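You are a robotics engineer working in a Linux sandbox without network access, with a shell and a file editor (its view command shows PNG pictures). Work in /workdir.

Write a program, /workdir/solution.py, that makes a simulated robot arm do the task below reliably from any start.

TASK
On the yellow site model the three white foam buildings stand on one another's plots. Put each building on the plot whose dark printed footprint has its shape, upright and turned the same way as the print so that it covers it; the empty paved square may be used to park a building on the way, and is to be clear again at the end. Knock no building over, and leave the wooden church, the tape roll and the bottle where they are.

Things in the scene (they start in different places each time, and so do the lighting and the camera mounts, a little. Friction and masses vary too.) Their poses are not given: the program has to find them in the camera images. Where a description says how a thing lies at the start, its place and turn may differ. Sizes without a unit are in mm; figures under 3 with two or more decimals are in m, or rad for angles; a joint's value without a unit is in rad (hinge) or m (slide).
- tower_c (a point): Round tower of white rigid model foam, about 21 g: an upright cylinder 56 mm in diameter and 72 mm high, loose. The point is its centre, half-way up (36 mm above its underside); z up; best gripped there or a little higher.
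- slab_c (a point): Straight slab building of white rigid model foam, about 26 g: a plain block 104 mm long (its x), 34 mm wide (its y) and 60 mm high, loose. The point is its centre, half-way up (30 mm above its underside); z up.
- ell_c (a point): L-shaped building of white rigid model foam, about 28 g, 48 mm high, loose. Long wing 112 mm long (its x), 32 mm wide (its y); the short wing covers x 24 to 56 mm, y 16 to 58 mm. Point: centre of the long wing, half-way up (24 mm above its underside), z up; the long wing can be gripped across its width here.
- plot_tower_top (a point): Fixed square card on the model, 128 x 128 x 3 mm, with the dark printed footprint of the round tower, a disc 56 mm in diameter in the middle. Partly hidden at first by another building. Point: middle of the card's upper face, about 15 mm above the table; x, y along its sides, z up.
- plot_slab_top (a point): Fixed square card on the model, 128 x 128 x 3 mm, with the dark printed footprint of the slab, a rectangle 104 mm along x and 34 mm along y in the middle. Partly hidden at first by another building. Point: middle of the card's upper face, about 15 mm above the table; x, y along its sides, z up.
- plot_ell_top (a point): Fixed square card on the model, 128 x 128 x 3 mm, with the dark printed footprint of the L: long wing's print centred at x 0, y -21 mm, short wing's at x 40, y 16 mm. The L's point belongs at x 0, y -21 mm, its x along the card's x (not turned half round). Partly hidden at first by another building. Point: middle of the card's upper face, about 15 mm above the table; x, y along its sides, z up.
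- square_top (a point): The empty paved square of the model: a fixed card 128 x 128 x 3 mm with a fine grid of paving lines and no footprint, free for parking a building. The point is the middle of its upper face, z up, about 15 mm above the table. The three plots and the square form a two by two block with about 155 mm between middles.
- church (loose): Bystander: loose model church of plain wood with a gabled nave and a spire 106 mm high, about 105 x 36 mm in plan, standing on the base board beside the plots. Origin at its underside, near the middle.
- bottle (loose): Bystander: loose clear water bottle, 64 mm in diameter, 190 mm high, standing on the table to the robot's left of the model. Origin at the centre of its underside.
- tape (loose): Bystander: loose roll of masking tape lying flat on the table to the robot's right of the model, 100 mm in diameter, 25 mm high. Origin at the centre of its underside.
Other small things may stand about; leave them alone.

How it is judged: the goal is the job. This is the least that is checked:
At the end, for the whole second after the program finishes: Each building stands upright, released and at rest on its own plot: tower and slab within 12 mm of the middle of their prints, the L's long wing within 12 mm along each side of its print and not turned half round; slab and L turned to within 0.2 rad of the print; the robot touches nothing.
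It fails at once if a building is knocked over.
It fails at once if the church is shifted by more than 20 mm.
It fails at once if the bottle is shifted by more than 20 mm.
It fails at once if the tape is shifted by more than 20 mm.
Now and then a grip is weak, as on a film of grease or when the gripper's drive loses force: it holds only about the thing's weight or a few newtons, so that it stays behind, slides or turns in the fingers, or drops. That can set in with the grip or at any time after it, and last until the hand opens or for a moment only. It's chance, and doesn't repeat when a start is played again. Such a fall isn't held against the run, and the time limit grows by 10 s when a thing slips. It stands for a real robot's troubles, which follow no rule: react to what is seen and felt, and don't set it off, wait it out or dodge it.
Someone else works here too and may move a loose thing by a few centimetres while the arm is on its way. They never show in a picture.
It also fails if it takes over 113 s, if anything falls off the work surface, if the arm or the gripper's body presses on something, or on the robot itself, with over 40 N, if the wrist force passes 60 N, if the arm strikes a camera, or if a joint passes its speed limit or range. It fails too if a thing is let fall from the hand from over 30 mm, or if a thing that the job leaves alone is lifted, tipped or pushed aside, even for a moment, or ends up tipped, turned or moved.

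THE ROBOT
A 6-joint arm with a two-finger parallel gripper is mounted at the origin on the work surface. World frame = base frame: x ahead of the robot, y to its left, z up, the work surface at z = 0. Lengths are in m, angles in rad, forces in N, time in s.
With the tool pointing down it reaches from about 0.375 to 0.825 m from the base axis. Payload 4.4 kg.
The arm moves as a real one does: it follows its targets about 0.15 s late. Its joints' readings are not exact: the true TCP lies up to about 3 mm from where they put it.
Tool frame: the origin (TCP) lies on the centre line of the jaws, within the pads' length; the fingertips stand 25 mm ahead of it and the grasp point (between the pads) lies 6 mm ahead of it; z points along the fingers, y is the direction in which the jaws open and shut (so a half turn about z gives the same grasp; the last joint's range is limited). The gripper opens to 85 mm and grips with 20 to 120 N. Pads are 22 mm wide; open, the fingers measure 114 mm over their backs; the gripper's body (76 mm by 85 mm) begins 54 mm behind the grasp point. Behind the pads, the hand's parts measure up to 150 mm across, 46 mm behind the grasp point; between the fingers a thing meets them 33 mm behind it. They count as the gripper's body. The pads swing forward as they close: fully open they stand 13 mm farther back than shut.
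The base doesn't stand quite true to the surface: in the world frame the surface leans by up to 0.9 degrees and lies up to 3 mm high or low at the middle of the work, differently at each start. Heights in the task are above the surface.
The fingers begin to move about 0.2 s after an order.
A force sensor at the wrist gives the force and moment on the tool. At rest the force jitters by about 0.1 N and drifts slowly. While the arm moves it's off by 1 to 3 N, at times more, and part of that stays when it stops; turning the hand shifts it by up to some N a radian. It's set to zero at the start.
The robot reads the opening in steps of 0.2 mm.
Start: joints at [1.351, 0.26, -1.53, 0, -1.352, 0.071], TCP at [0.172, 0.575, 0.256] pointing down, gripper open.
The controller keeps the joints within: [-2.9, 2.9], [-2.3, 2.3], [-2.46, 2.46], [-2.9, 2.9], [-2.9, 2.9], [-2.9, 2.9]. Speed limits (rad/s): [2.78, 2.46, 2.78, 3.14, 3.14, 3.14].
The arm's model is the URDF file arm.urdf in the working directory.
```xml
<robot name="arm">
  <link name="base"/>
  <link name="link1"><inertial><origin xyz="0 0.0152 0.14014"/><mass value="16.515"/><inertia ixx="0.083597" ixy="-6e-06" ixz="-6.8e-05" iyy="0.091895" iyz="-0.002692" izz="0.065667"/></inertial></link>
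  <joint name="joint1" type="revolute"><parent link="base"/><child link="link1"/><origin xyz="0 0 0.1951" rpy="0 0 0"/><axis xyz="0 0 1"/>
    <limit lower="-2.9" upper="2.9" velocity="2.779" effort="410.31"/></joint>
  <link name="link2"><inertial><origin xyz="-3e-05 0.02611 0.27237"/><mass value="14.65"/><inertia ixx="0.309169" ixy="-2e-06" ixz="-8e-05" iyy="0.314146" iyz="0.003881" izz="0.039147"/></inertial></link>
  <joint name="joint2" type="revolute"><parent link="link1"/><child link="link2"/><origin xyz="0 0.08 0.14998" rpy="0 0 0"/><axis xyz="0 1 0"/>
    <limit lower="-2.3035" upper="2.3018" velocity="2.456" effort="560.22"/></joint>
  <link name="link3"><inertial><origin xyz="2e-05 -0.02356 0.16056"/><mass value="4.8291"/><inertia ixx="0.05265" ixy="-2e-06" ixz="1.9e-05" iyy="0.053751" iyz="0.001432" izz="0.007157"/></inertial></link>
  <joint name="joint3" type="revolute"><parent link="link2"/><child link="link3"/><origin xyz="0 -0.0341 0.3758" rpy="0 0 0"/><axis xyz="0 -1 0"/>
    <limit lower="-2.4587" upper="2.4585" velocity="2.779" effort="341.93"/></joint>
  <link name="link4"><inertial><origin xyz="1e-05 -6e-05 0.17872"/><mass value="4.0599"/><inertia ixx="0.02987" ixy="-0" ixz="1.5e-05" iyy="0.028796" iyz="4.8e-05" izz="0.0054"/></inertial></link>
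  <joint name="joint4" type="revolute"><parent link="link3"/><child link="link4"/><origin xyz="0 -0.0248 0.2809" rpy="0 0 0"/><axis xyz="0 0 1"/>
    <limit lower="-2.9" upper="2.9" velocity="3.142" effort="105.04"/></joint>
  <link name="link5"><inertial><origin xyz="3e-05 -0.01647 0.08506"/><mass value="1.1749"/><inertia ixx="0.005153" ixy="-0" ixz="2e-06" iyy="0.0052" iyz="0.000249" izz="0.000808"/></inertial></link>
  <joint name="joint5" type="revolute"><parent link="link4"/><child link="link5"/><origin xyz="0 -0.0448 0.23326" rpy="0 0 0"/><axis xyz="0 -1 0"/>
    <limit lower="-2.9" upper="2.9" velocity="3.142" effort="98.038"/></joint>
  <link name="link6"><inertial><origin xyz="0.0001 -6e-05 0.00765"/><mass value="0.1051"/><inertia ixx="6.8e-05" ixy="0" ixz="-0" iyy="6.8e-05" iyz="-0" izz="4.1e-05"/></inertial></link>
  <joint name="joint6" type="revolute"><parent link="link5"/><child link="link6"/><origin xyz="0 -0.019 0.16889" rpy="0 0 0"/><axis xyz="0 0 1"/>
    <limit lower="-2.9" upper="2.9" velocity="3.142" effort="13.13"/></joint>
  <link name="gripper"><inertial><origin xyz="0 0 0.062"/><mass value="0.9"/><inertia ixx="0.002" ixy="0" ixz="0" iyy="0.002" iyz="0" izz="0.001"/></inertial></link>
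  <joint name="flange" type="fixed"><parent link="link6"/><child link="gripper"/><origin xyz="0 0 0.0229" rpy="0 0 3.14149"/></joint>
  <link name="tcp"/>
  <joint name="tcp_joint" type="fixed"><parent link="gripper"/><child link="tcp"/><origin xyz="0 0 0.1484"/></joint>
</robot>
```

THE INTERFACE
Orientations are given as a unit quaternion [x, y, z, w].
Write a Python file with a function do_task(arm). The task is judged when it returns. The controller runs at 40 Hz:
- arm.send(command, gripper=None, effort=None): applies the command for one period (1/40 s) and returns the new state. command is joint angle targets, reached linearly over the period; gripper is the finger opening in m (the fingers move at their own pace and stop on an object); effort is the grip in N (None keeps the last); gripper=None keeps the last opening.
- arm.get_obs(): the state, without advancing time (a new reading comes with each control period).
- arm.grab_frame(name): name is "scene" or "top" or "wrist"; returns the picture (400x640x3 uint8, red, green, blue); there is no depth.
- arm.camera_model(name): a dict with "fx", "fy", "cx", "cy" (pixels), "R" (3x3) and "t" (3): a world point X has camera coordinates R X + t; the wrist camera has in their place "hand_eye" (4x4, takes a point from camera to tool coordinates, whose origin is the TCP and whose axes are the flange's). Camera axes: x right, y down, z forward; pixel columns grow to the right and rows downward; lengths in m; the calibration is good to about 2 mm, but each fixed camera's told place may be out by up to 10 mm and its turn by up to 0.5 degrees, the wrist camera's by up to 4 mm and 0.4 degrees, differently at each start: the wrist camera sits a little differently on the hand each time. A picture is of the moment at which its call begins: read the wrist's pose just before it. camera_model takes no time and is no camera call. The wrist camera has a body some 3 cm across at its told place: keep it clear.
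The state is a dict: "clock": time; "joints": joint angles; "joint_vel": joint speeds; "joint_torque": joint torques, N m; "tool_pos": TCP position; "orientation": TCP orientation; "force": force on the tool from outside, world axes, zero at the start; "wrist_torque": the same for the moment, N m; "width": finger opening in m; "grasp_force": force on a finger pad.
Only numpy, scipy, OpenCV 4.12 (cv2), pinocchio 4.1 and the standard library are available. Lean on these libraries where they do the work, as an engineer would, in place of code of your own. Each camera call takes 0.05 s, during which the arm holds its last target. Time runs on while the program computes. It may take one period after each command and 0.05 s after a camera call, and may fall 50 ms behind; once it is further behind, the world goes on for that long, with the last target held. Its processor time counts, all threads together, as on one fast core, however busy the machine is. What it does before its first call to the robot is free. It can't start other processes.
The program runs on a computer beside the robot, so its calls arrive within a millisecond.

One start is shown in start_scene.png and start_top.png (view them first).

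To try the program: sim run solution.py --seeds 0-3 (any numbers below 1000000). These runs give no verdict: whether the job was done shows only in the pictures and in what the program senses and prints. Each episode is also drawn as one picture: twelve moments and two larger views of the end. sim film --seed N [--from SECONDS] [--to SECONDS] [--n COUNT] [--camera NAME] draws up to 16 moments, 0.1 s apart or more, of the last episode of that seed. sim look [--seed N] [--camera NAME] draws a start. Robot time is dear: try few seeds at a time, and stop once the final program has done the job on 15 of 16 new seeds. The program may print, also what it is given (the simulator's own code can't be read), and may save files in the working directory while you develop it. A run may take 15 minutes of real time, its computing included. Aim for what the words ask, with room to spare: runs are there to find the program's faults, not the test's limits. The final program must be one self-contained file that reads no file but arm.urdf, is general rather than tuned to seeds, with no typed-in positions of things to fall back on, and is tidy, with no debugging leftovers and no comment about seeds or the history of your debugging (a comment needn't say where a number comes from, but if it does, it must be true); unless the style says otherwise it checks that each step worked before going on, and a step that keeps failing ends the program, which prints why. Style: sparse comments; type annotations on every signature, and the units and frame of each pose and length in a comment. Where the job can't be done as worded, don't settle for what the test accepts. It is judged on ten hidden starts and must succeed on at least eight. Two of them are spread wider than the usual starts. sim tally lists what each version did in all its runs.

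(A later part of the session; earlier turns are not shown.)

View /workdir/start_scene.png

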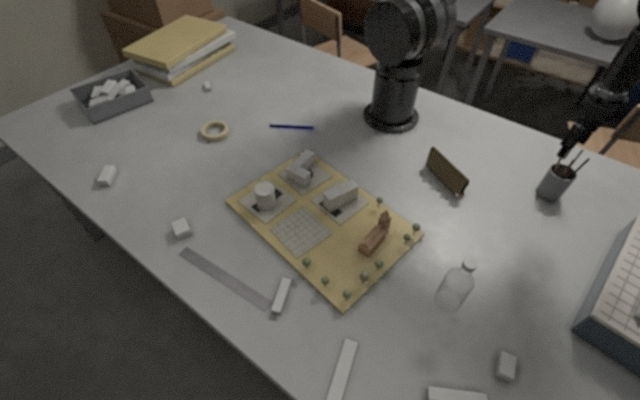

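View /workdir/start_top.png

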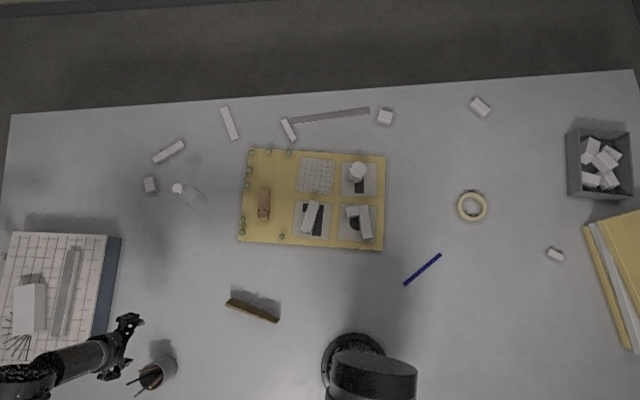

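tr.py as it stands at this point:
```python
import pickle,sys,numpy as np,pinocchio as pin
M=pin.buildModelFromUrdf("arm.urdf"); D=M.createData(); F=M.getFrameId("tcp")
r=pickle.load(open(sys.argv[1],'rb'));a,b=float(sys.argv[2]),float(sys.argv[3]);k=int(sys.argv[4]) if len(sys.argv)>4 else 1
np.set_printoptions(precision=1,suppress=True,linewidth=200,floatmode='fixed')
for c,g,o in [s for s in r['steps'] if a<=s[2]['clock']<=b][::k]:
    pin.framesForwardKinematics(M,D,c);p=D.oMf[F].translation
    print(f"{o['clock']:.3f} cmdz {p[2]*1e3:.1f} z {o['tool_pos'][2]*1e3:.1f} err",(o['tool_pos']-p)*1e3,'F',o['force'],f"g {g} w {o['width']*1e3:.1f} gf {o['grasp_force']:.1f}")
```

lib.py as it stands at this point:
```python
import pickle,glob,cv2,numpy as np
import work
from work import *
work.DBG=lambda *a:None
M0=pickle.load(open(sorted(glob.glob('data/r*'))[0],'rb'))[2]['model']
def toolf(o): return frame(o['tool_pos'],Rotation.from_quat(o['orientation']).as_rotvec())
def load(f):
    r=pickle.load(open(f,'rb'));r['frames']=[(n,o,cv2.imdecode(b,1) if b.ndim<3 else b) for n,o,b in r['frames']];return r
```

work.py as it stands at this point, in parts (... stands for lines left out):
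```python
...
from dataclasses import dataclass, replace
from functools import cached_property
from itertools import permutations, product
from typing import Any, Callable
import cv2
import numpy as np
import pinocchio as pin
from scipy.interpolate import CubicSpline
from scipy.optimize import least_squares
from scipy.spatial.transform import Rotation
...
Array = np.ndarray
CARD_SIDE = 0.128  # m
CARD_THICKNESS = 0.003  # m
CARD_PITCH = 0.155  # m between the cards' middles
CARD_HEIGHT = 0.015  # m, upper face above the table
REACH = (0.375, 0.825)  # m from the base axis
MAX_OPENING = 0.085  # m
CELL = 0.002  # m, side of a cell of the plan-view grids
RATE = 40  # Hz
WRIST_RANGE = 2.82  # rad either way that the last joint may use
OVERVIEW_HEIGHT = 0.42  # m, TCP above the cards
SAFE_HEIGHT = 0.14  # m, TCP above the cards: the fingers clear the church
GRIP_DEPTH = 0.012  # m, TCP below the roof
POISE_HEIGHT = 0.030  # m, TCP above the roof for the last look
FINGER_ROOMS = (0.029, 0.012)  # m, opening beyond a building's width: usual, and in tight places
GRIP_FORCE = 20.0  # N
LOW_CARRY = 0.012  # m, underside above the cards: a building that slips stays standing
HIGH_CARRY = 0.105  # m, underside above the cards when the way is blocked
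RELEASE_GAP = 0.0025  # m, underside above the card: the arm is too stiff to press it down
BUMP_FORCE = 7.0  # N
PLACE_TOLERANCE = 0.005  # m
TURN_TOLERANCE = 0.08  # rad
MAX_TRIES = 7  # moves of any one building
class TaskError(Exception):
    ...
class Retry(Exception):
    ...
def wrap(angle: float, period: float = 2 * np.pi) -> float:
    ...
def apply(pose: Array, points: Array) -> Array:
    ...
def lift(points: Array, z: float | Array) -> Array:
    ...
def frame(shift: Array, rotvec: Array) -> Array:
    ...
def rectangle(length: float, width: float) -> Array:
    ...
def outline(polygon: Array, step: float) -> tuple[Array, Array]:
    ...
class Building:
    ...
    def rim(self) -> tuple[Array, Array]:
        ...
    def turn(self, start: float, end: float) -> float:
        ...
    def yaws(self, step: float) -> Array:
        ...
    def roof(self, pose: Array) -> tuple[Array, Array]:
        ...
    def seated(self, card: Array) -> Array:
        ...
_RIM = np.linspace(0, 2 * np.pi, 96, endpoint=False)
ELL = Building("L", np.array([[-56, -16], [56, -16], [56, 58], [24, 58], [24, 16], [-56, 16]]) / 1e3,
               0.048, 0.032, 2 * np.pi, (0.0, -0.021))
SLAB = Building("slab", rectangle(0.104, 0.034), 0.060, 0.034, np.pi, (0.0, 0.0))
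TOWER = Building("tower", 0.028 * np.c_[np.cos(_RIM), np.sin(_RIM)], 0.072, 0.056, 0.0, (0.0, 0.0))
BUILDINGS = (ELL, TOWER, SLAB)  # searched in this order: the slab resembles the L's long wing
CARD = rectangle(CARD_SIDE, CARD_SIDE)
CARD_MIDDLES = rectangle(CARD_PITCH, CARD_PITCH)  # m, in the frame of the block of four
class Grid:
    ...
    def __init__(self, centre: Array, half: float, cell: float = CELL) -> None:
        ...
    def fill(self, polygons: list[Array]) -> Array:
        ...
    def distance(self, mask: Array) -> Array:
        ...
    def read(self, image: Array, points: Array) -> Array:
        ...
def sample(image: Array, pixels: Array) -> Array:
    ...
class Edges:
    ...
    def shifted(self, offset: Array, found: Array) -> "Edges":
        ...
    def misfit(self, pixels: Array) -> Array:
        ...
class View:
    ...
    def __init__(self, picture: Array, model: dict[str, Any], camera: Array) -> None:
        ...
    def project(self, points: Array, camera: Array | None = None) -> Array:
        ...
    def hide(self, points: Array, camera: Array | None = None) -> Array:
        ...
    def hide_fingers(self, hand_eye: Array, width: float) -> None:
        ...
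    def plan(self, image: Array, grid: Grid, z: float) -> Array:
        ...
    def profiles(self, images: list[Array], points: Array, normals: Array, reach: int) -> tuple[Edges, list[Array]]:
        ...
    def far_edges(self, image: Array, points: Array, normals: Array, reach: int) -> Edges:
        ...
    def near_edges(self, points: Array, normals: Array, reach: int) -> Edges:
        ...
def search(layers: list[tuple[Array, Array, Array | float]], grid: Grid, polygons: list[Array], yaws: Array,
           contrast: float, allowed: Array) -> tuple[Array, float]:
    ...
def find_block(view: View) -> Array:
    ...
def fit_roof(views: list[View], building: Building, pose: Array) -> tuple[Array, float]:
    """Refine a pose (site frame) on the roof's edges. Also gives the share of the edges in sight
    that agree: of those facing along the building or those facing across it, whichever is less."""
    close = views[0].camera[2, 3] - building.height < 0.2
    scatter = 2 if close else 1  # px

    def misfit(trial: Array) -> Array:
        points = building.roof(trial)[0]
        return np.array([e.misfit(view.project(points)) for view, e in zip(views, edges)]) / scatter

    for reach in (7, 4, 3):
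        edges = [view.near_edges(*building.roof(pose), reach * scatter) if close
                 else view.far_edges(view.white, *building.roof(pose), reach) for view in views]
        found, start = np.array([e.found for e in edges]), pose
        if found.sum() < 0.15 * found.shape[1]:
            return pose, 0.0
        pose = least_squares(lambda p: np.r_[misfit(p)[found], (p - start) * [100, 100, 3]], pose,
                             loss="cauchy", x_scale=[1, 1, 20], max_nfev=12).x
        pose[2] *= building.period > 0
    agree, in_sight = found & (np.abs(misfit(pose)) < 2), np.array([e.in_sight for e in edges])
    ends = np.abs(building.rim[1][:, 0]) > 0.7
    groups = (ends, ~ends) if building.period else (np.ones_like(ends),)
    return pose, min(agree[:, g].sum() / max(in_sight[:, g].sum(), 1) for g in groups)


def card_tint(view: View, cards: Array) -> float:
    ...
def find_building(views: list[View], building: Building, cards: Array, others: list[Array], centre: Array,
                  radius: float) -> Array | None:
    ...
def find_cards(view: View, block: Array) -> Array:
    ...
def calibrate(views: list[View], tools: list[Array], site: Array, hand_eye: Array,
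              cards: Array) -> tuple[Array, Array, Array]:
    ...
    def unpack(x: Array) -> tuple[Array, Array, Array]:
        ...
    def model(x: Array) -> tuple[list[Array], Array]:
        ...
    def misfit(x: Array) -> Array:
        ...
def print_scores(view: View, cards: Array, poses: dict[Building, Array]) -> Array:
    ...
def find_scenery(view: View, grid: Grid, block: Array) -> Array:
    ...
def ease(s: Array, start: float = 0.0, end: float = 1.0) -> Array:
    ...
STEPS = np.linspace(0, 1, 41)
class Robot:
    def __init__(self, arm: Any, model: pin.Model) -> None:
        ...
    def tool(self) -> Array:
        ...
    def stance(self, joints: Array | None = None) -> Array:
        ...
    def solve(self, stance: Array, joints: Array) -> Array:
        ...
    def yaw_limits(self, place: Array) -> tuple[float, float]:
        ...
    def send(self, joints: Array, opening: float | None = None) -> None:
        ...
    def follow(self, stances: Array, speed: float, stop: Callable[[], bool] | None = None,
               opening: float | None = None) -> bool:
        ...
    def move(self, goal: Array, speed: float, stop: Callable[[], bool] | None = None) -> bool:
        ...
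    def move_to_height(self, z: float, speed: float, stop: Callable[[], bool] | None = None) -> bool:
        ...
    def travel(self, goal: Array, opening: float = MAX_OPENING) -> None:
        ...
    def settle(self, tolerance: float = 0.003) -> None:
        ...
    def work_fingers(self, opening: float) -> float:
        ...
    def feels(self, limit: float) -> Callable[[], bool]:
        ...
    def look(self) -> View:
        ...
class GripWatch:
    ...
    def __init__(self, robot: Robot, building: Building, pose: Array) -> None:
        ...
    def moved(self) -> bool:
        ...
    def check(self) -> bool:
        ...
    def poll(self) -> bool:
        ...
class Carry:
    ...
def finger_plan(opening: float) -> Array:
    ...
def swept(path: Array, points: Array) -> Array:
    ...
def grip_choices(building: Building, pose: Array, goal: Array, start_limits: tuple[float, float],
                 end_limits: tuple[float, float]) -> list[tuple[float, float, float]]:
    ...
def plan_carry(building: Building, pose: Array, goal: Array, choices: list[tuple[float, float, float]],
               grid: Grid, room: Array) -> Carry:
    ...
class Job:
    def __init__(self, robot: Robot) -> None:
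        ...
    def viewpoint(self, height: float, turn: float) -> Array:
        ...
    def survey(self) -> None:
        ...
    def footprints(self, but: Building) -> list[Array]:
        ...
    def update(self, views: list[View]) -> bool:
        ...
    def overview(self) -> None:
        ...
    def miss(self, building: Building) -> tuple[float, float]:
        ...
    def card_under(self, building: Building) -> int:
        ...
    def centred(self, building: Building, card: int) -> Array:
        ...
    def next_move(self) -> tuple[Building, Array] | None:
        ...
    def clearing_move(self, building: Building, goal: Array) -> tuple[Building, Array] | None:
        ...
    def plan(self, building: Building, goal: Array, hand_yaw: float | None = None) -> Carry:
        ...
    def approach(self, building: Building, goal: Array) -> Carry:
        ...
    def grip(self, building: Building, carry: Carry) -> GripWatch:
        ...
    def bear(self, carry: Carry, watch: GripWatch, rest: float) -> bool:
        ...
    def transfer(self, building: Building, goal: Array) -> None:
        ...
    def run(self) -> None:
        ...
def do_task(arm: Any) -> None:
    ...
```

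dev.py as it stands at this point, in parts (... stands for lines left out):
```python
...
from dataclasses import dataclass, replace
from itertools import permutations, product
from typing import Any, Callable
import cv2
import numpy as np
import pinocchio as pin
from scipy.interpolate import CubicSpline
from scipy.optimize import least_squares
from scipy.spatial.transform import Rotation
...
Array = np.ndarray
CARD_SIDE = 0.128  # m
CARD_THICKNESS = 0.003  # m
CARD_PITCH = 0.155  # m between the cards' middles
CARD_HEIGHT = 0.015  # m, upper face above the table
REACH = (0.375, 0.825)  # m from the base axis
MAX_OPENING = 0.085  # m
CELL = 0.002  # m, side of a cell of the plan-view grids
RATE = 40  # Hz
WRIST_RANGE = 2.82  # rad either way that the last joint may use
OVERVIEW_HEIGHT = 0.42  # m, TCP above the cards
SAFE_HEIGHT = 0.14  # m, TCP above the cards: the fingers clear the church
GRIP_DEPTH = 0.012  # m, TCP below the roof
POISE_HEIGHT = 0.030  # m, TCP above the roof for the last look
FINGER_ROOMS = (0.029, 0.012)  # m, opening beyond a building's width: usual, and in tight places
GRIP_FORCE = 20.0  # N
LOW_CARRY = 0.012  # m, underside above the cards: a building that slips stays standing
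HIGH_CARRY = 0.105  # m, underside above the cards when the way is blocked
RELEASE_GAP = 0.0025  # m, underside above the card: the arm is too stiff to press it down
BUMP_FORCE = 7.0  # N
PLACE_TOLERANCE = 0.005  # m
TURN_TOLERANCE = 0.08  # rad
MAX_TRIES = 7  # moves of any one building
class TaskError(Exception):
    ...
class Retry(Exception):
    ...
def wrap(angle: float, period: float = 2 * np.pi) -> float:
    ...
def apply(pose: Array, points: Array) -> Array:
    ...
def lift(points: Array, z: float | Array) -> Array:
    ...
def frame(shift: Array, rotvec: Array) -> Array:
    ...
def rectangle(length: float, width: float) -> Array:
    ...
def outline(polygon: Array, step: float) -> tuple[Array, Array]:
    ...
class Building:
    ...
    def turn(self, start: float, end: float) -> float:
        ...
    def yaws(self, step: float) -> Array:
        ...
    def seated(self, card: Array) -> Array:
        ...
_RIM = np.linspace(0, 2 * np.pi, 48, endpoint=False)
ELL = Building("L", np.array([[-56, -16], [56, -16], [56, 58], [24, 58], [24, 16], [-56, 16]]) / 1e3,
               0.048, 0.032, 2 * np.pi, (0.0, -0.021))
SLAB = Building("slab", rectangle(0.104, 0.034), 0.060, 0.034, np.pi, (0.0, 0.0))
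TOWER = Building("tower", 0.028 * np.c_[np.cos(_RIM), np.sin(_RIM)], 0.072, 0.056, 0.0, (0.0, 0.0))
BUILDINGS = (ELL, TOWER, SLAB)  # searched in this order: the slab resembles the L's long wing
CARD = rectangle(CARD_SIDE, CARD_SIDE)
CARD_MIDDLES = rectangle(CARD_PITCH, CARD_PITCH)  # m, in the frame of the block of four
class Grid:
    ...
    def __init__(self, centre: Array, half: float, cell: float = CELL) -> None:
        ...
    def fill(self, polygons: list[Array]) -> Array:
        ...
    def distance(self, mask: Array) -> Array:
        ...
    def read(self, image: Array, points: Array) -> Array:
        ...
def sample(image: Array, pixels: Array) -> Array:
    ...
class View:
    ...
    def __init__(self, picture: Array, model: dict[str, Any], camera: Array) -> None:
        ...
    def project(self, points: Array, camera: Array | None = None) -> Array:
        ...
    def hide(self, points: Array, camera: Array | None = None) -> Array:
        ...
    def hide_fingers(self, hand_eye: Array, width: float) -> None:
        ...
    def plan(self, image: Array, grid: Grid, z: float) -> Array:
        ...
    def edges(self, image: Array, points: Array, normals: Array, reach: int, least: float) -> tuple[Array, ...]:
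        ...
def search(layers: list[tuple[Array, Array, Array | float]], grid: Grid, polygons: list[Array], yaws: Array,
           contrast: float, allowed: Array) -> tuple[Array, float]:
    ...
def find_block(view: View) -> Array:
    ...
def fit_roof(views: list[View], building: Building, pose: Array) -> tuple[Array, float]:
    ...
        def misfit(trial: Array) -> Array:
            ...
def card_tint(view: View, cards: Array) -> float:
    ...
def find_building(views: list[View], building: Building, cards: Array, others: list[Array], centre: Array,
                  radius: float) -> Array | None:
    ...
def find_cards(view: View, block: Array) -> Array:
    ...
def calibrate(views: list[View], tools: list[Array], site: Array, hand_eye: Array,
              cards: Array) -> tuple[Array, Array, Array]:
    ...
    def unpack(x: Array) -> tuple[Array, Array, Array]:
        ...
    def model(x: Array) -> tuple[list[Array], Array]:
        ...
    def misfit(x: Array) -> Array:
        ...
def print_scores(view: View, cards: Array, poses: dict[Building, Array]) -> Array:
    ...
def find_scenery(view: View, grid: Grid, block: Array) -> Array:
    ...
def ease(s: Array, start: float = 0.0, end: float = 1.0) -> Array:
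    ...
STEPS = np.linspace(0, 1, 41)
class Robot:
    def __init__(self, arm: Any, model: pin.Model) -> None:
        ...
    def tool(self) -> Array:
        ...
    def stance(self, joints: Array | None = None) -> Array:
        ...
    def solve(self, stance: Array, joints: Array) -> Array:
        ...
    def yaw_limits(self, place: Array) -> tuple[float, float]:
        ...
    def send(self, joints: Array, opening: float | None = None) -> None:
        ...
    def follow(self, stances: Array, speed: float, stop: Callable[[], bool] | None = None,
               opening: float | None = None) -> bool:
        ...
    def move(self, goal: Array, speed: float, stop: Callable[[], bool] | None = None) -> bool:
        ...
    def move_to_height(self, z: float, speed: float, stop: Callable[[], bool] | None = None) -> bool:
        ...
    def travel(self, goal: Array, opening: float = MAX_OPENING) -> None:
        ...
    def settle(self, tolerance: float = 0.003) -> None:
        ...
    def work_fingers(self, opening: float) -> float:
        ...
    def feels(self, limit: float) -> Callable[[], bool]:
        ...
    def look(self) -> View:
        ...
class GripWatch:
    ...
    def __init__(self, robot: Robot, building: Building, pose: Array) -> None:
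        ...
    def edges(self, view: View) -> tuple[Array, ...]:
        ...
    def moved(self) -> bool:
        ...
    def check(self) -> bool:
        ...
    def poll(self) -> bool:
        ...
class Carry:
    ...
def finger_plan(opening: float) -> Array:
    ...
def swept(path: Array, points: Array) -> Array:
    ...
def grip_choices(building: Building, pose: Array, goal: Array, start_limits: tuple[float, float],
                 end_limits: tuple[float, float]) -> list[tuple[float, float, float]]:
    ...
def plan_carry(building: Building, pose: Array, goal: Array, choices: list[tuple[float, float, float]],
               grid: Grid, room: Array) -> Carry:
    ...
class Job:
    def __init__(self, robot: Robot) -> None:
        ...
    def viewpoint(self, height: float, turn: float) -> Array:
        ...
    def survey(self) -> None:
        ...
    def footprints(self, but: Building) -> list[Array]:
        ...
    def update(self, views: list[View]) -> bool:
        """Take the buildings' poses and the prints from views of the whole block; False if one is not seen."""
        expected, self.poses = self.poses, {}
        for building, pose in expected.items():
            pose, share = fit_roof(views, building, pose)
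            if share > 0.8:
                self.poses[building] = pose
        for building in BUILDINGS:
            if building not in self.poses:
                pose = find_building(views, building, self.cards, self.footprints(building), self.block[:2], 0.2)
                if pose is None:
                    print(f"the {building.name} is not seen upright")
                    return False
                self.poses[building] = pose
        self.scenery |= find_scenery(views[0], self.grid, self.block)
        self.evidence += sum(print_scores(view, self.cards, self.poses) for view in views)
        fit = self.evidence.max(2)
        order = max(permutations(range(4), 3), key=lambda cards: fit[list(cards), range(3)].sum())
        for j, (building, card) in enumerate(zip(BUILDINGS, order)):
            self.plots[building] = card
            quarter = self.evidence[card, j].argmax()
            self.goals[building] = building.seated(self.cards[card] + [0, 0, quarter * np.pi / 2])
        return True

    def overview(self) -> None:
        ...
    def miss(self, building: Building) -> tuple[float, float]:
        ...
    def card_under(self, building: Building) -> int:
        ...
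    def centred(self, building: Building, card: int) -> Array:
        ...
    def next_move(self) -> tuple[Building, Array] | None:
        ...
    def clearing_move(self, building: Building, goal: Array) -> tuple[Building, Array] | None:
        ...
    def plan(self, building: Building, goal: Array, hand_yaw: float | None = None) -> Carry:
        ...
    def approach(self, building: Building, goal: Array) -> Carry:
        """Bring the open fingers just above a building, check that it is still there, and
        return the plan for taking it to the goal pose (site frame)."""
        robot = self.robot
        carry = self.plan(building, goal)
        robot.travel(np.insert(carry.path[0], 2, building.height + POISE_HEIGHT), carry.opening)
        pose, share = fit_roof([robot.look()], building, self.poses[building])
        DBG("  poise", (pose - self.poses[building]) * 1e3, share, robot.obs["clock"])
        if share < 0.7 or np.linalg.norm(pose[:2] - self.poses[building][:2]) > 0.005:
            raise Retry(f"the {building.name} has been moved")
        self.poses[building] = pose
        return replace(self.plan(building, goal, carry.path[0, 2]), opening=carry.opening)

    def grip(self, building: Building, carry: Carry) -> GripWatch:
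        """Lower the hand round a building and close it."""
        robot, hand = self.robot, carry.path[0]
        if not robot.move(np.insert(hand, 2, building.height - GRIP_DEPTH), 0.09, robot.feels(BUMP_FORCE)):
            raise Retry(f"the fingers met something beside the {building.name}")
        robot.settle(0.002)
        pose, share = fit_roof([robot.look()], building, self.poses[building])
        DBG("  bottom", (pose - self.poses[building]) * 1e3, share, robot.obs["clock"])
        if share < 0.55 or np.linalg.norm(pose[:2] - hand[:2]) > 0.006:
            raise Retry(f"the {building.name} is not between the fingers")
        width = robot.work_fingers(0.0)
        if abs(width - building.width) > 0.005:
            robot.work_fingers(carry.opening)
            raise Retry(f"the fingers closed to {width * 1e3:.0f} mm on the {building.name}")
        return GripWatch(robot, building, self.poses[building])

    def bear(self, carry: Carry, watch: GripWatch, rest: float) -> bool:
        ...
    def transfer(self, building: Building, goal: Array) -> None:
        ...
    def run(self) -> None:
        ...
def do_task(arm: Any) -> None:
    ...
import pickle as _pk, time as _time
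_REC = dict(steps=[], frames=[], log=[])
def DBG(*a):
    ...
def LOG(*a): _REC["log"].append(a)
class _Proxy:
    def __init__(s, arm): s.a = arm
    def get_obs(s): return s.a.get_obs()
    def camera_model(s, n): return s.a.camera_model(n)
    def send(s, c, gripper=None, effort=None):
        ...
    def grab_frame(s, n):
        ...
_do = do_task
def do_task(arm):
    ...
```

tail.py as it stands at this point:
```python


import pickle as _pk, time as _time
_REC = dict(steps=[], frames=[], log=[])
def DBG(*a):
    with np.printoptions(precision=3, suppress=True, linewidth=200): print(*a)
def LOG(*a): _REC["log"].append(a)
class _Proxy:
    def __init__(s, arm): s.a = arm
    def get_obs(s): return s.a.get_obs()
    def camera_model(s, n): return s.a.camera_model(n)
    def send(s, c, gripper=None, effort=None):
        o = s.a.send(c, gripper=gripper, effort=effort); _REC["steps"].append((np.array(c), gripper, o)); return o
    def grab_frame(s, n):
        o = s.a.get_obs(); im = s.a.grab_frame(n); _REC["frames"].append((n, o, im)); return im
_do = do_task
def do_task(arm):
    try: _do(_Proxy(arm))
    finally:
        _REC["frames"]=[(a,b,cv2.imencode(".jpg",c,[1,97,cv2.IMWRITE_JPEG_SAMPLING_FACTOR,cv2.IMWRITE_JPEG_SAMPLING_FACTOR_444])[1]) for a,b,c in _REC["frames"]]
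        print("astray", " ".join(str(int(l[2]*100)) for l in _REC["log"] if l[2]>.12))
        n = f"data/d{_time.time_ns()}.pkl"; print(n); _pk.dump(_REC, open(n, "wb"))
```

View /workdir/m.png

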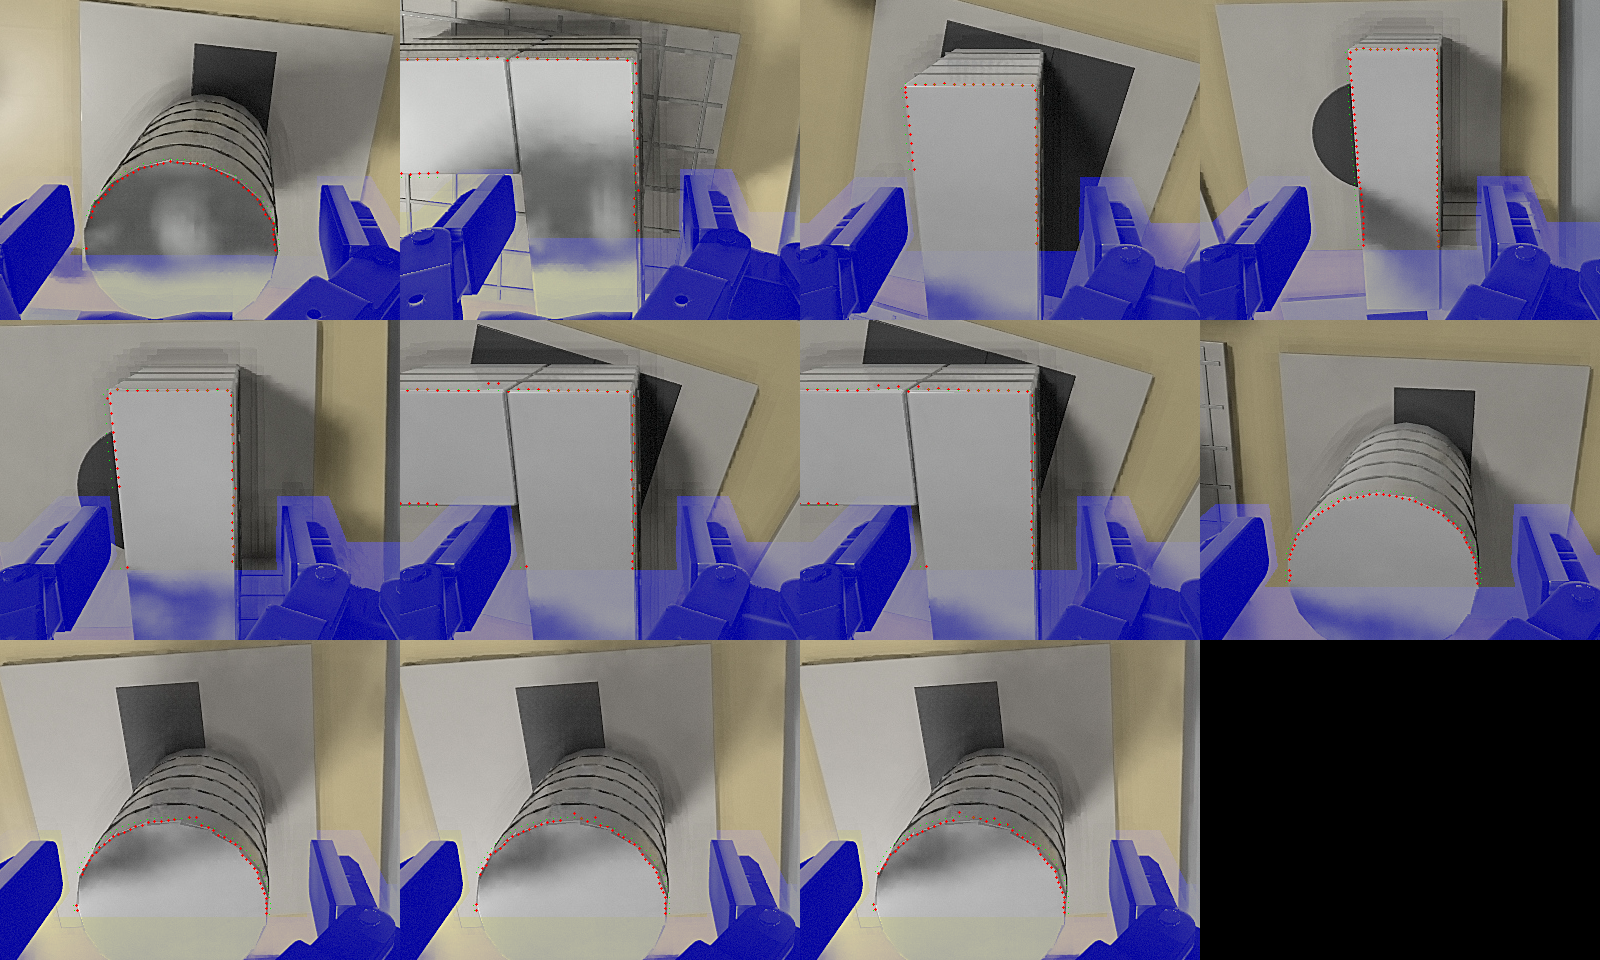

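```bash
cd /workdir; python3 - <<'E'
s=open('work.py').read()
def rep(a,b):
    global s
    assert s.count(a)==1,(s.count(a),a); s=s.replace(a,b)
rep('''    close = views[0].camera[2, 3] - building.height < 0.2
    scatter = 2 if close else 1  # px
''','''    depth = views[0].camera[2, 3] - building.height
    close = depth < 0.2
    scatter = max(1, round(views[0].focal[0] * 0.0009 / depth))  # px; the rim is bevelled
''')
rep("for reach in (7, 4, 3):","for reach in (6, 4, 3):")
rep("share < 0.7 or","share < 0.55 or")
rep("if share < 0.55 or np.linalg.norm(pose[:2] - hand[:2])","if share < 0.45 or np.linalg.norm(pose[:2] - hand[:2])")
rep("if share > 0.8:","if share > 0.75:")
open('work.py','w').write(s)
t=open('tail.py').read()
t=t.replace('cv2.imencode(".jpg",c,[1,97,cv2.IMWRITE_JPEG_SAMPLING_FACTOR,cv2.IMWRITE_JPEG_SAMPLING_FACTOR_444])','cv2.imencode(".png",c)')
t=t.replace('''        print("astray"''','''        _REC["frames"]=_REC["frames"][:150]
        print("astray"''').replace("l[2]>.12","l[2]>.15")
open('tail.py','w').write(t)
E
OPENBLAS_NUM_THREADS=1 python3 t7.py data/d*.pkl | grep shifted; rm data/d17992197*; cat work.py tail.py > dev.py; sim run dev.py --seeds 6-9 | grep -v "card \["
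```

```text
    slab [-0.3  0.4  4.2] 1.0 | shifted: [-1, -1, -1, -1]
    slab [-0.3  0.3 -8. ] 1.0 | shifted: [-1, -1, 0.0, 0.0]
    L [ -0.9   0.6 -10.6] 0.92 | shifted: [-1, -1, -1, -1]
    L [0.4 0.3 8.5] 0.95 | shifted: [-1, 0.0, -1, -1]
    tower [-1. -0.  0.] 1.0 | shifted: [0.31, -1, -1, -1]
    tower [-0.9 -0.1 -0. ] 1.0 | shifted: [0.06, -1, -1, -1]
    tower [ 0.8 -0.2  0. ] 1.0 | shifted: [-1, -1, 0.0, -1]
    slab [-0.6 -0.7 -0.8] 0.95 | shifted: [-1, 0.0, 0.0, -1]
    slab [ 0.  -0.2  0. ] 0.93 | shifted: [-1, 0.0, 0.0, -1]
    L [ -0.3  -0.8 -10.9] 0.98 | shifted: [-1, -1, -1, -1]
    L [0.3 0.8 8.4] 0.96 | shifted: [-1, 0.0, 0.0, -1]
    slab [-0.4  0.7  1.2] 1.0 | shifted: [-1, -1, -1, -1]
    slab [  0.1   0.9 -17.4] 1.0 | shifted: [-1, -1, 0.0, 0.0]
    L [-0.6 -1.2 -8.2] 1.0 | shifted: [-1, -1, -1, -1]
    L [  0.2   1.1 -20.9] 0.92 | shifted: [-1, -1, 0.0, 0.0]
    L [ -0.3   0.6 -14.5] 0.98 | shifted: [-1, -1, -1, -1]
    L [-0.2  0.7  1.7] 0.97 | shifted: [-1, -1, 0.0, 0.0]
    L [ 0.   0.7 -8.3] 0.98 | shifted: [-1, -1, -1, -1]
    L [-0.5  0.6 -1.6] 0.97 | shifted: [-1, -1, 0.0, 0.0]
    tower [-0.5 -0.8  0. ] 1.0 | shifted: [0.06, -1, -1, -1]
    tower [ 0.3 -0.  -0. ] 1.0 | shifted: [0.18, -1, 0.0, -1]
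    slab [-1.5  0.4 -0.3] 0.93 | shifted: [-1, 0.21, -1, 0.0]
    slab [  0.4   0.5 -11.1] 1.0 | shifted: [-1, -1, 0.0, 0.0]
    slab [-0.5  0.5  3.1] 1.0 | shifted: [-1, -1, -1, -1]
    slab [-0.1  0.4 -4.2] 1.0 | shifted: [-1, -1, 0.0, 0.0]
    L [-2.  -0.1 -6.4] 0.98 | shifted: [-1, -1, -1, -1]
    L [-0.2 -0.3  1. ] 1.0 | shifted: [0.0, 0.0, -1, -1]
    L [-1.6 -0.5 -6.2] 0.97 | shifted: [-1, -1, -1, -1]
    L [ 1.1  0.3 -2.5] 0.97 | shifted: [-1, 0.0, 0.0, -1]
    L [-0.8 -0.2 -9.8] 0.98 | shifted: [-1, -1, -1, -1]
    L [0.3 0.3 6.4] 1.0 | shifted: [-1, 0.0, 0.0, -1]
    tower [ 0.6 -1.1  0. ] 1.0 | shifted: [0.08, 0.07, -1, -1]
    tower [ 1.2 -0.2 -0. ] 0.98 | shifted: [-1, -1, 0.0, -1]
    tower [ 0.6 -1.   0. ] 1.0 | shifted: [0.08, 0.1, -1, -1]
    tower [ 1.1 -0.2 -0. ] 0.98 | shifted: [0.4, -1, 0.0, -1]
    tower [ 0.6 -1.  -0. ] 1.0 | shifted: [0.06, 0.14, -1, -1]
    tower [ 1.4 -0.3  0. ] 0.95 | shifted: [-1, -1, 0.0, -1]
    slab [0.3 0.4 0.2] 1.0 | shifted: [-1, 0.37, -1, 0.0]
    slab [  0.4   0.7 -20.2] 1.0 | shifted: [-1, -1, 0.0, 0.0]
seed 6: ran (49.34 s, 2.54 s of it while the program computed)
  peaks (forces smoothed over 0.04 s; joint_speed as a share of its limit): {'wrist_N': 8.49, 'joint_speed': 0.63}
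  printed:
    calib mm/mrad [ 6.922  1.215  9.892  0.044 -0.781  0.126  0.064  1.645  0.086] med 0.11874411068545354 in 0.9900568181818182 704
    L [-0.057  0.061  0.469] 0.8353270888328552 1.0
    tower [ 0.102  0.083 -0.   ] 0.8061233162879944 0.9739583333333334
    slab [ 0.071 -0.069  3.07 ] 0.8536438345909119 1.0
      7.0 s: moving the L
      plan 0.469 -0.47 0.0 [0 1] [0. 0.] 0.03 0.068 0.012 0.061
      poise [-0.16   0.042 -7.23 ] 0.9787234042553191 9.9083
      plan 0.461 -0.463 0.0 [0 1] [0. 0.] 0.03 0.068 0.012 0.061
      bottom [-0.219  0.688  0.566] 0.9736842105263158 10.9083
      grip seen 61 width 0.031832
      release 3.1215362273300866 sag 0.3637516498565315 16.1833
     18.1 s: moving the tower
      plan 0.074 0.0 0.0 [0 1] [0. 0.] 0.03 0.053 0.012 0.085
      poise [0.627 0.558 0.   ] 1.0 19.5583
      plan 0.075 0.0 0.0 [0 1] [0. 0.] 0.03 0.052 0.012 0.085
      bottom [ 0.319 -0.095  0.   ] 1.0 20.9833
      grip seen 22 width 0.055533
      release 1.951888335976537 sag 0.25286542484540075 26.6583
     28.4 s: moving the slab
      plan -0.073 0.082 0.0 [0 1] [0. 0.] 0.03 0.066 0.012 0.063
      poise [-1.004 -0.362 -5.155] 1.0 29.7583
      plan -0.078 0.087 0.0 [0 1] [0. 0.] 0.03 0.066 0.012 0.063
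      bottom [  1.07    0.334 -13.818] 1.0 31.0333
      grip seen 32 width 0.033735
      release 2.7589298509251154 sag 0.11951648443937234 36.2083
     37.8 s: moving the L
      plan 0.012 -0.013 0.0 [0 1] [0. 0.] 0.03 0.068 0.012 0.061
      poise [-0.775 -0.648 -9.497] 0.9787234042553191 39.4333
      plan 0.002 -0.004 0.0 [0 1] [0. 0.] 0.03 0.066 0.012 0.061
      bottom [0.3  0.13 3.22] 0.9473684210526315 40.4333
      grip seen 61 width 0.031832
      release 2.8295625752978033 sag 0.17979189008476223 45.5833
    the L stands 2.4 mm and 0.012 rad from its print
    the tower stands 1.9 mm and 0.000 rad from its print
    the slab stands 1.6 mm and 0.004 rad from its print
    astray 
    data/d1799220494562083280.pkl
seed 7: ran (50.45 s, 2.5 s of it while the program computed)
  peaks (forces smoothed over 0.04 s; joint_speed as a share of its limit): {'wrist_N': 10.28, 'joint_speed': 0.64}
  printed:
    calib mm/mrad [ 2.389  6.282 -6.677  1.723 -1.259  0.098  0.894  0.284 -0.019] med 0.1017658053358677 in 0.9957446808510638 705
    L [-0.079 -0.059  4.115] 0.8113210201263428 0.9111111111111111
    tower [ 0.092 -0.073  0.   ] 0.8277502655982971 0.9895833333333334
    slab [0.094 0.075 3.064] 0.8510280847549438 0.9821428571428571
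      7.0 s: moving the L
      plan -2.168 2.071 0.0 [0 1] [0. 0.] 0.03 0.086 0.012 0.061
      poise [-2.74  -1.669  1.214] 0.9574468085106383 11.1833
      plan -2.167 2.07 0.0 [0 1] [0. 0.] 0.03 0.084 0.012 0.061
      bottom [ 0.518 -0.364 -1.581] 0.972972972972973 12.2083
      grip seen 56 width 0.031832
      release 2.8570106420840666 sag 0.3652740344405199 17.0833
     18.8 s: moving the tower
      plan 0.108 0.0 0.0 [0 1] [0. 0.] 0.03 0.05 0.012 0.085
      poise [1.138 0.245 0.   ] 1.0 20.2583
      plan 0.109 0.0 0.0 [0 1] [0. 0.] 0.03 0.05 0.012 0.085
      bottom [ 1.242 -0.082 -0.   ] 1.0 21.7083
      grip seen 22 width 0.055533
      release 4.766233448532518 sag 2.6698173806071295 27.2833
     29.0 s: moving the slab
      plan -0.08 -0.061 0.0 [0 1] [0. 0.] 0.03 0.06 0.012 0.063
      poise [1.525 0.825 0.455] 1.0 30.4333
      plan -0.079 -0.061 0.0 [0 1] [0. 0.] 0.03 0.06 0.012 0.063
      bottom [ -0.418   0.602 -13.766] 1.0 31.8333
      grip seen 32 width 0.033735
      release 3.197267641261256 sag 0.5595159437507483 37.3333
     38.8 s: moving the L
      plan -0.089 -0.008 0.0 [0 1] [0. 0.] 0.03 0.05 0.012 0.061
      poise [-0.216  1.512 -5.839] 0.9787234042553191 40.4583
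      plan -0.095 -0.002 0.0 [0 1] [0. 0.] 0.03 0.052 0.012 0.061
      bottom [-0.061  0.543 -4.056] 0.972972972972973 41.4583
      grip seen 58 width 0.031832
      release 2.3336756104529455 sag 0.0 46.8333
    the L stands 1.2 mm and 0.001 rad from its print
    the tower stands 0.6 mm and 0.000 rad from its print
    the slab stands 1.8 mm and 0.025 rad from its print
    astray 20 22 27 15 22
    data/d1799220495396999160.pkl
seed 8: ran (49.13 s, 2.71 s of it while the program computed)
  peaks (forces smoothed over 0.04 s; joint_speed as a share of its limit): {'wrist_N': 8.56, 'joint_speed': 0.64}
  printed:
    calib mm/mrad [ 1.536 -2.908 -0.317  2.756 -1.982  0.066 -1.403 -2.486 -0.533] med 0.11282531836344242 in 0.9901129943502824 708
    L [ 0.082 -0.085  6.136] 0.8419740796089172 0.9833333333333333
    tower [-0.064 -0.077 -0.   ] 0.8054929375648499 0.9375
    slab [0.066 0.094 0.047] 0.8449455499649048 0.9821428571428571
      6.7 s: moving the slab
      plan 0.047 0.027 0.0 [0 1] [0. 0.] 0.03 0.068 0.012 0.063
      poise [-0.322  0.241 -5.036] 0.9285714285714286 9.6333
      plan 0.042 0.032 0.0 [0 1] [0. 0.] 0.03 0.068 0.012 0.063
      bottom [-0.031  0.744 -9.335] 1.0 11.0833
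      grip seen 32 width 0.033735
      release 2.8723091089815913 sag 1.0743791759013845 16.3583
     18.1 s: moving the L
      plan -0.148 0.248 0.0 [0 1] [0. 0.] 0.03 0.058 0.012 0.061
      poise [ 0.248 -0.955 -7.012] 0.9848484848484849 19.5833
      plan -0.155 0.255 0.0 [0 1] [0. 0.] 0.03 0.056 0.012 0.061
      bottom [ 0.237  0.681 -1.389] 0.972972972972973 21.0333
      grip seen 58 width 0.031832
      release 2.7112780101506835 sag 0.29730872064828184 26.5083
     28.0 s: moving the tower
      plan 0.023 0.0 0.0 [0 1] [0. 0.] 0.03 0.057 0.012 0.085
      poise [ 0.335 -0.595 -0.   ] 1.0 29.65
      plan 0.022 0.0 0.0 [0 1] [0. 0.] 0.03 0.057 0.012 0.085
      bottom [ 0.118 -0.043  0.   ] 1.0 30.65
      grip seen 22 width 0.055533
      release 2.7533614750270137 sag 0.0 35.85
     37.3 s: moving the slab
      plan 0.078 -0.005 0.0 [0 1] [0. 0.] 0.03 0.068 0.012 0.063
      poise [-1.207  0.079 -4.935] 0.9285714285714286 38.85
      plan 0.073 0.0 0.0 [0 1] [0. 0.] 0.03 0.067 0.012 0.063
      bottom [ 0.489 -0.063 12.649] 0.9285714285714286 39.875
      grip seen 32 width 0.033735
      release 2.9970553751948876 sag 0.2854438796639515 45.2
    the L stands 1.7 mm and 0.015 rad from its print
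    the tower stands 4.0 mm and 0.000 rad from its print
    the slab stands 3.4 mm and 0.020 rad from its print
    astray 
    data/d1799220508524544568.pkl
seed 9: ran (50.27 s, 2.82 s of it while the program computed)
  peaks (forces smoothed over 0.04 s; joint_speed as a share of its limit): {'wrist_N': 8.22, 'joint_speed': 0.63}
  printed:
    calib mm/mrad [ 2.06  -6.93   3.28  -0.587 -0.568  0.116 -4.714 -0.486 -0.254] med 0.10616413880480077 in 0.9956204379562044 685
    L [0.073 0.065 0.591] 0.8082780838012695 0.9666666666666667
    tower [-0.115  0.049  0.   ] 0.8195457458496094 0.9895833333333334
    slab [ 0.081 -0.071  1.856] 0.8259707093238831 1.0
      7.1 s: moving the slab
      plan -1.286 1.328 0.0 [0 1] [0. 0.] 0.03 0.063 0.012 0.063
      poise [-1.17  -0.268 -0.589] 1.0 10.4917
      plan -1.286 1.329 0.0 [0 1] [0. 0.] 0.03 0.063 0.012 0.063
      bottom [-0.177 -0.568  7.439] 1.0 11.4667
      grip seen 32 width 0.033735
      release 2.126450656733156 sag 0.3623861512169137 16.7167
     18.5 s: moving the L
      plan 0.591 -0.433 0.0 [0 1] [0. 0.] 0.03 0.063 0.012 0.061
      poise [ -0.763   0.33  -12.901] 0.9574468085106383 19.9833
      plan 0.578 -0.42 0.0 [0 1] [0. 0.] 0.03 0.063 0.012 0.061
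      bottom [-0.389  0.825  9.604] 0.9473684210526315 21.4583
      grip seen 63 width 0.031832
      release 2.7164131032454755 sag 0.021111935377107854 26.8833
     28.4 s: moving the tower
      plan 0.125 0.0 0.0 [0 1] [0. 0.] 0.03 0.054 0.012 0.085
      poise [-1.013 -0.168  0.   ] 0.6333333333333333 30.0333
      plan 0.125 0.0 0.0 [0 1] [0. 0.] 0.03 0.052 0.012 0.085
      bottom [0.775 0.16  0.   ] 1.0 31.0833
      grip seen 22 width 0.055533
      release 4.250097904337689 sag 1.5399737805127978 36.8833
     38.3 s: moving the slab
      plan 0.041 0.001 0.0 [0 1] [0. 0.] 0.03 0.072 0.012 0.063
      poise [-0.912 -0.835 -1.319] 1.0 39.9583
      plan 0.04 0.003 0.0 [0 1] [0. 0.] 0.03 0.072 0.012 0.063
      bottom [-0.003  0.147 -5.056] 1.0 40.9583
      grip seen 32 width 0.033735
      release 2.095429505523966 sag 0.466042473912239 46.2333
    the L stands 1.6 mm and 0.013 rad from its print
    the tower stands 3.7 mm and 0.000 rad from its print
    the slab stands 1.4 mm and 0.002 rad from its print
    astray 
    data/d1799220510481462801.pkl
seed 6 drawn, picture: /workdir/pics/film_16_6.png
seed 7 drawn, picture: /workdir/pics/film_16_7.png
seed 8 drawn, picture: /workdir/pics/film_16_8.png
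seed 9 drawn, picture: /workdir/pics/film_16_9.png
4 run
```

View /workdir/pics/film_16_8.png

```bash
cd /workdir; python3 tr.py data/d1799220508524544568.pkl 34.2 36.3 3; python3 -c "
from lib import *
F=load('data/d1799220495396999160.pkl')['frames'];G=load('data/d1799220510481462801.pkl')['frames']
def at(F,t): return min(F,key=lambda x:abs(x[1]['clock']-t))[2][...,::-1]
f=[at(F,22.4),at(F,25.5),at(F,26),at(G,30)]
cv2.imwrite('m.png',np.vstack([np.hstack(f[:2]),np.hstack(f[2:])]))
print([(round(l[1],1),int(100*l[2])) for l in load('data/d1799220495396999160.pkl')['log'] if 22<l[1]<28])"
```

View /workdir/m.png

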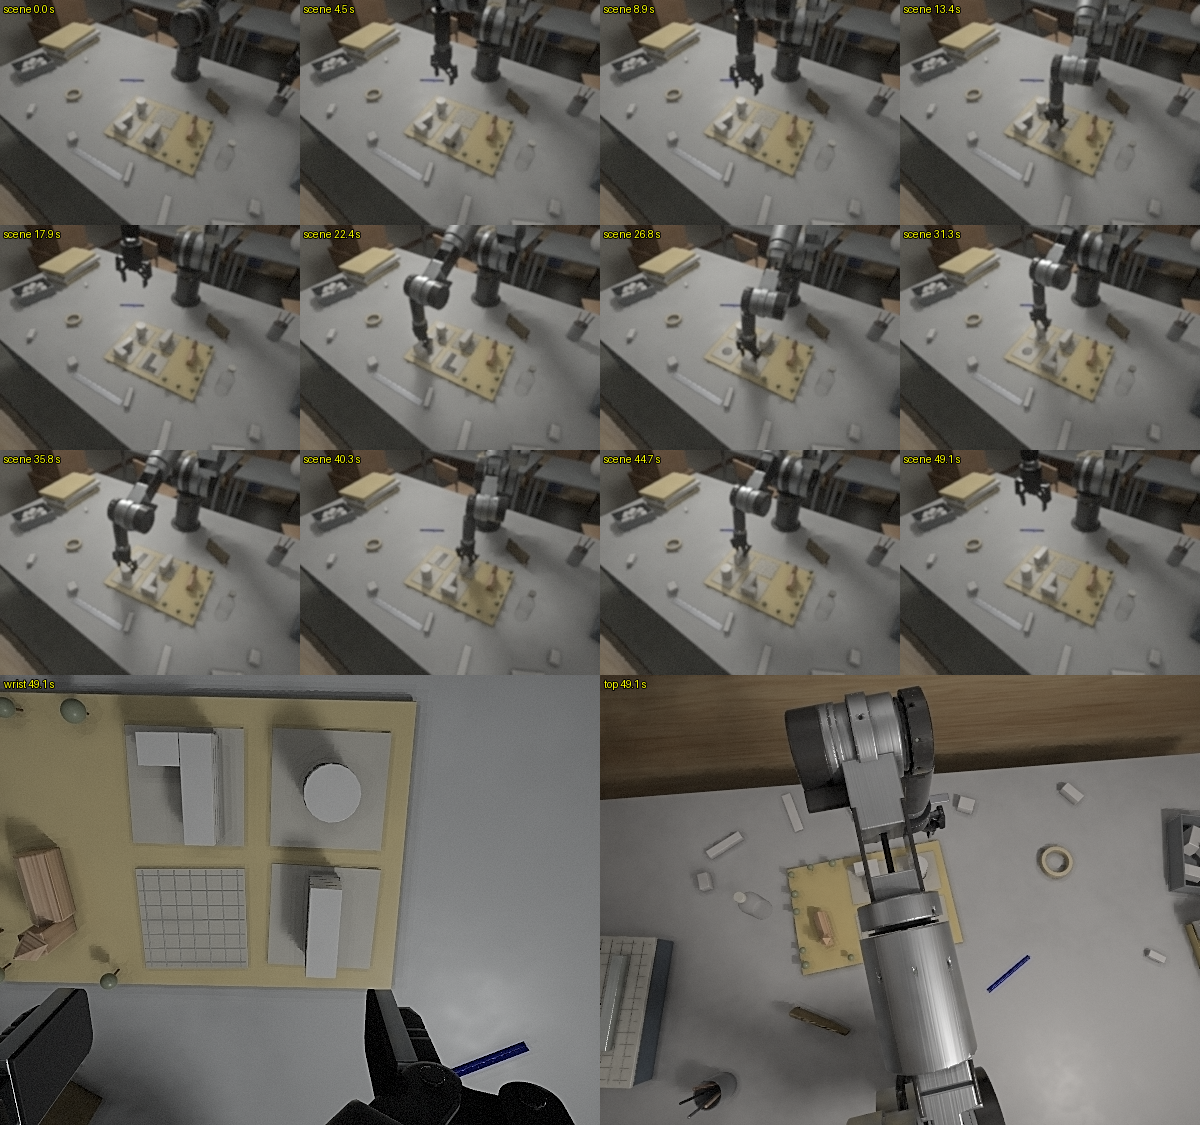

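```text
34.200 cmdz 88.3 z 88.2 err [-4.7 -0.6 -0.1] F [-0.3  0.7 -0.3] g None w 55.5 gf 21.3
34.275 cmdz 88.3 z 88.3 err [-4.2 -0.6 -0.0] F [-0.0  1.0 -0.4] g None w 55.5 gf 21.3
34.400 cmdz 88.3 z 88.3 err [-2.3 -0.3  0.0] F [-0.1  0.8 -0.2] g None w 55.5 gf 21.3
34.475 cmdz 88.3 z 88.4 err [-1.6 -0.2  0.1] F [ 0.1  1.0 -0.2] g None w 55.5 gf 21.3
34.600 cmdz 88.3 z 88.5 err [-0.5 -0.1  0.2] F [-0.1  1.0 -0.3] g None w 55.5 gf 21.3
34.725 cmdz 88.3 z 88.6 err [-0.1 -0.1  0.3] F [-0.1  0.9 -0.3] g None w 55.5 gf 21.3
34.800 cmdz 88.0 z 88.6 err [-0.1 -0.1  0.7] F [-0.3  0.8 -0.4] g None w 55.5 gf 21.3
34.875 cmdz 86.9 z 88.6 err [-0.1 -0.1  1.8] F [-0.3  1.0 -0.4] g None w 55.5 gf 21.3
34.950 cmdz 85.0 z 88.4 err [-0.1 -0.1  3.4] F [-0.1  0.7 -0.4] g None w 55.5 gf 21.3
35.025 cmdz 82.8 z 87.5 err [-0.5 -0.1  4.7] F [ 0.0  0.7 -0.2] g None w 55.5 gf 21.3
35.100 cmdz 80.8 z 85.8 err [-1.2  0.0  5.0] F [-0.0  0.5 -0.4] g None w 55.5 gf 21.3
35.175 cmdz 79.4 z 83.6 err [-0.7  0.3  4.2] F [-0.6  0.8 -0.4] g None w 55.5 gf 21.3
35.250 cmdz 78.9 z 81.5 err [0.0 0.3 2.6] F [-0.3  0.8 -0.2] g None w 55.5 gf 21.3
35.325 cmdz 78.8 z 79.9 err [0.4 0.3 1.1] F [-0.5  0.6 -0.3] g 0.085 w 55.5 gf 21.3
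35.400 cmdz 78.8 z 79.2 err [0.6 0.4 0.4] F [-0.3  0.7 -0.3] g 0.085 w 55.5 gf 21.3
35.475 cmdz 78.8 z 79.2 err [1.0 0.4 0.4] F [-0.3  0.9 -0.3] g 0.085 w 55.5 gf 21.3
35.550 cmdz 78.8 z 79.2 err [1.2 0.4 0.4] F [-0.1  0.7  0.3] g 0.085 w 61.4 gf 0.0
35.625 cmdz 78.8 z 79.2 err [1.3 0.4 0.4] F [-0.3  0.7 -0.1] g 0.085 w 71.8 gf 0.0
35.700 cmdz 78.8 z 79.2 err [1.3 0.4 0.4] F [-0.3  0.8 -0.1] g 0.085 w 81.8 gf 0.0
35.775 cmdz 78.8 z 79.2 err [1.4 0.4 0.4] F [-0.2  0.8  0.0] g 0.085 w 84.9 gf 0.0
35.850 cmdz 78.8 z 79.1 err [1.2 0.4 0.3] F [-0.1  0.7  0.1] g 0.085 w 84.9 gf 0.0
35.925 cmdz 79.5 z 78.5 err [ 0.5  0.4 -1.0] F [-0.0  0.8 -0.1] g None w 84.9 gf 0.0
36.000 cmdz 83.9 z 78.0 err [-0.2  0.3 -6.0] F [-0.3  0.6 -0.1] g None w 84.9 gf 0.0
36.075 cmdz 94.4 z 78.1 err [ -0.2   0.3 -16.3] F [-0.3  0.6 -0.3] g None w 84.9 gf 0.0
36.150 cmdz 112.2 z 80.8 err [ -1.8   0.2 -31.4] F [ 0.0  0.1 -1.4] g None w 84.9 gf 0.0
36.225 cmdz 137.2 z 88.7 err [ -6.6  -0.2 -48.5] F [-0.6  0.0 -0.7] g None w 84.9 gf 0.0
36.300 cmdz 168.6 z 104.9 err [ -9.0  -0.3 -63.7] F [-0.3 -0.1 -0.7] g None w 84.9 gf 0.0
[(22.9, 0), (23.1, 0), (23.3, 0), (23.4, 2), (23.6, 4), (23.8, 20), (24.0, 11), (24.1, 22), (24.3, 27), (24.5, 15), (24.7, 6), (24.8, 22), (25.0, 13), (25.2, 9), (25.4, 0), (25.5, 0), (25.7, 0), (25.9, 0), (26.1, 2), (26.2, 2)]
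```

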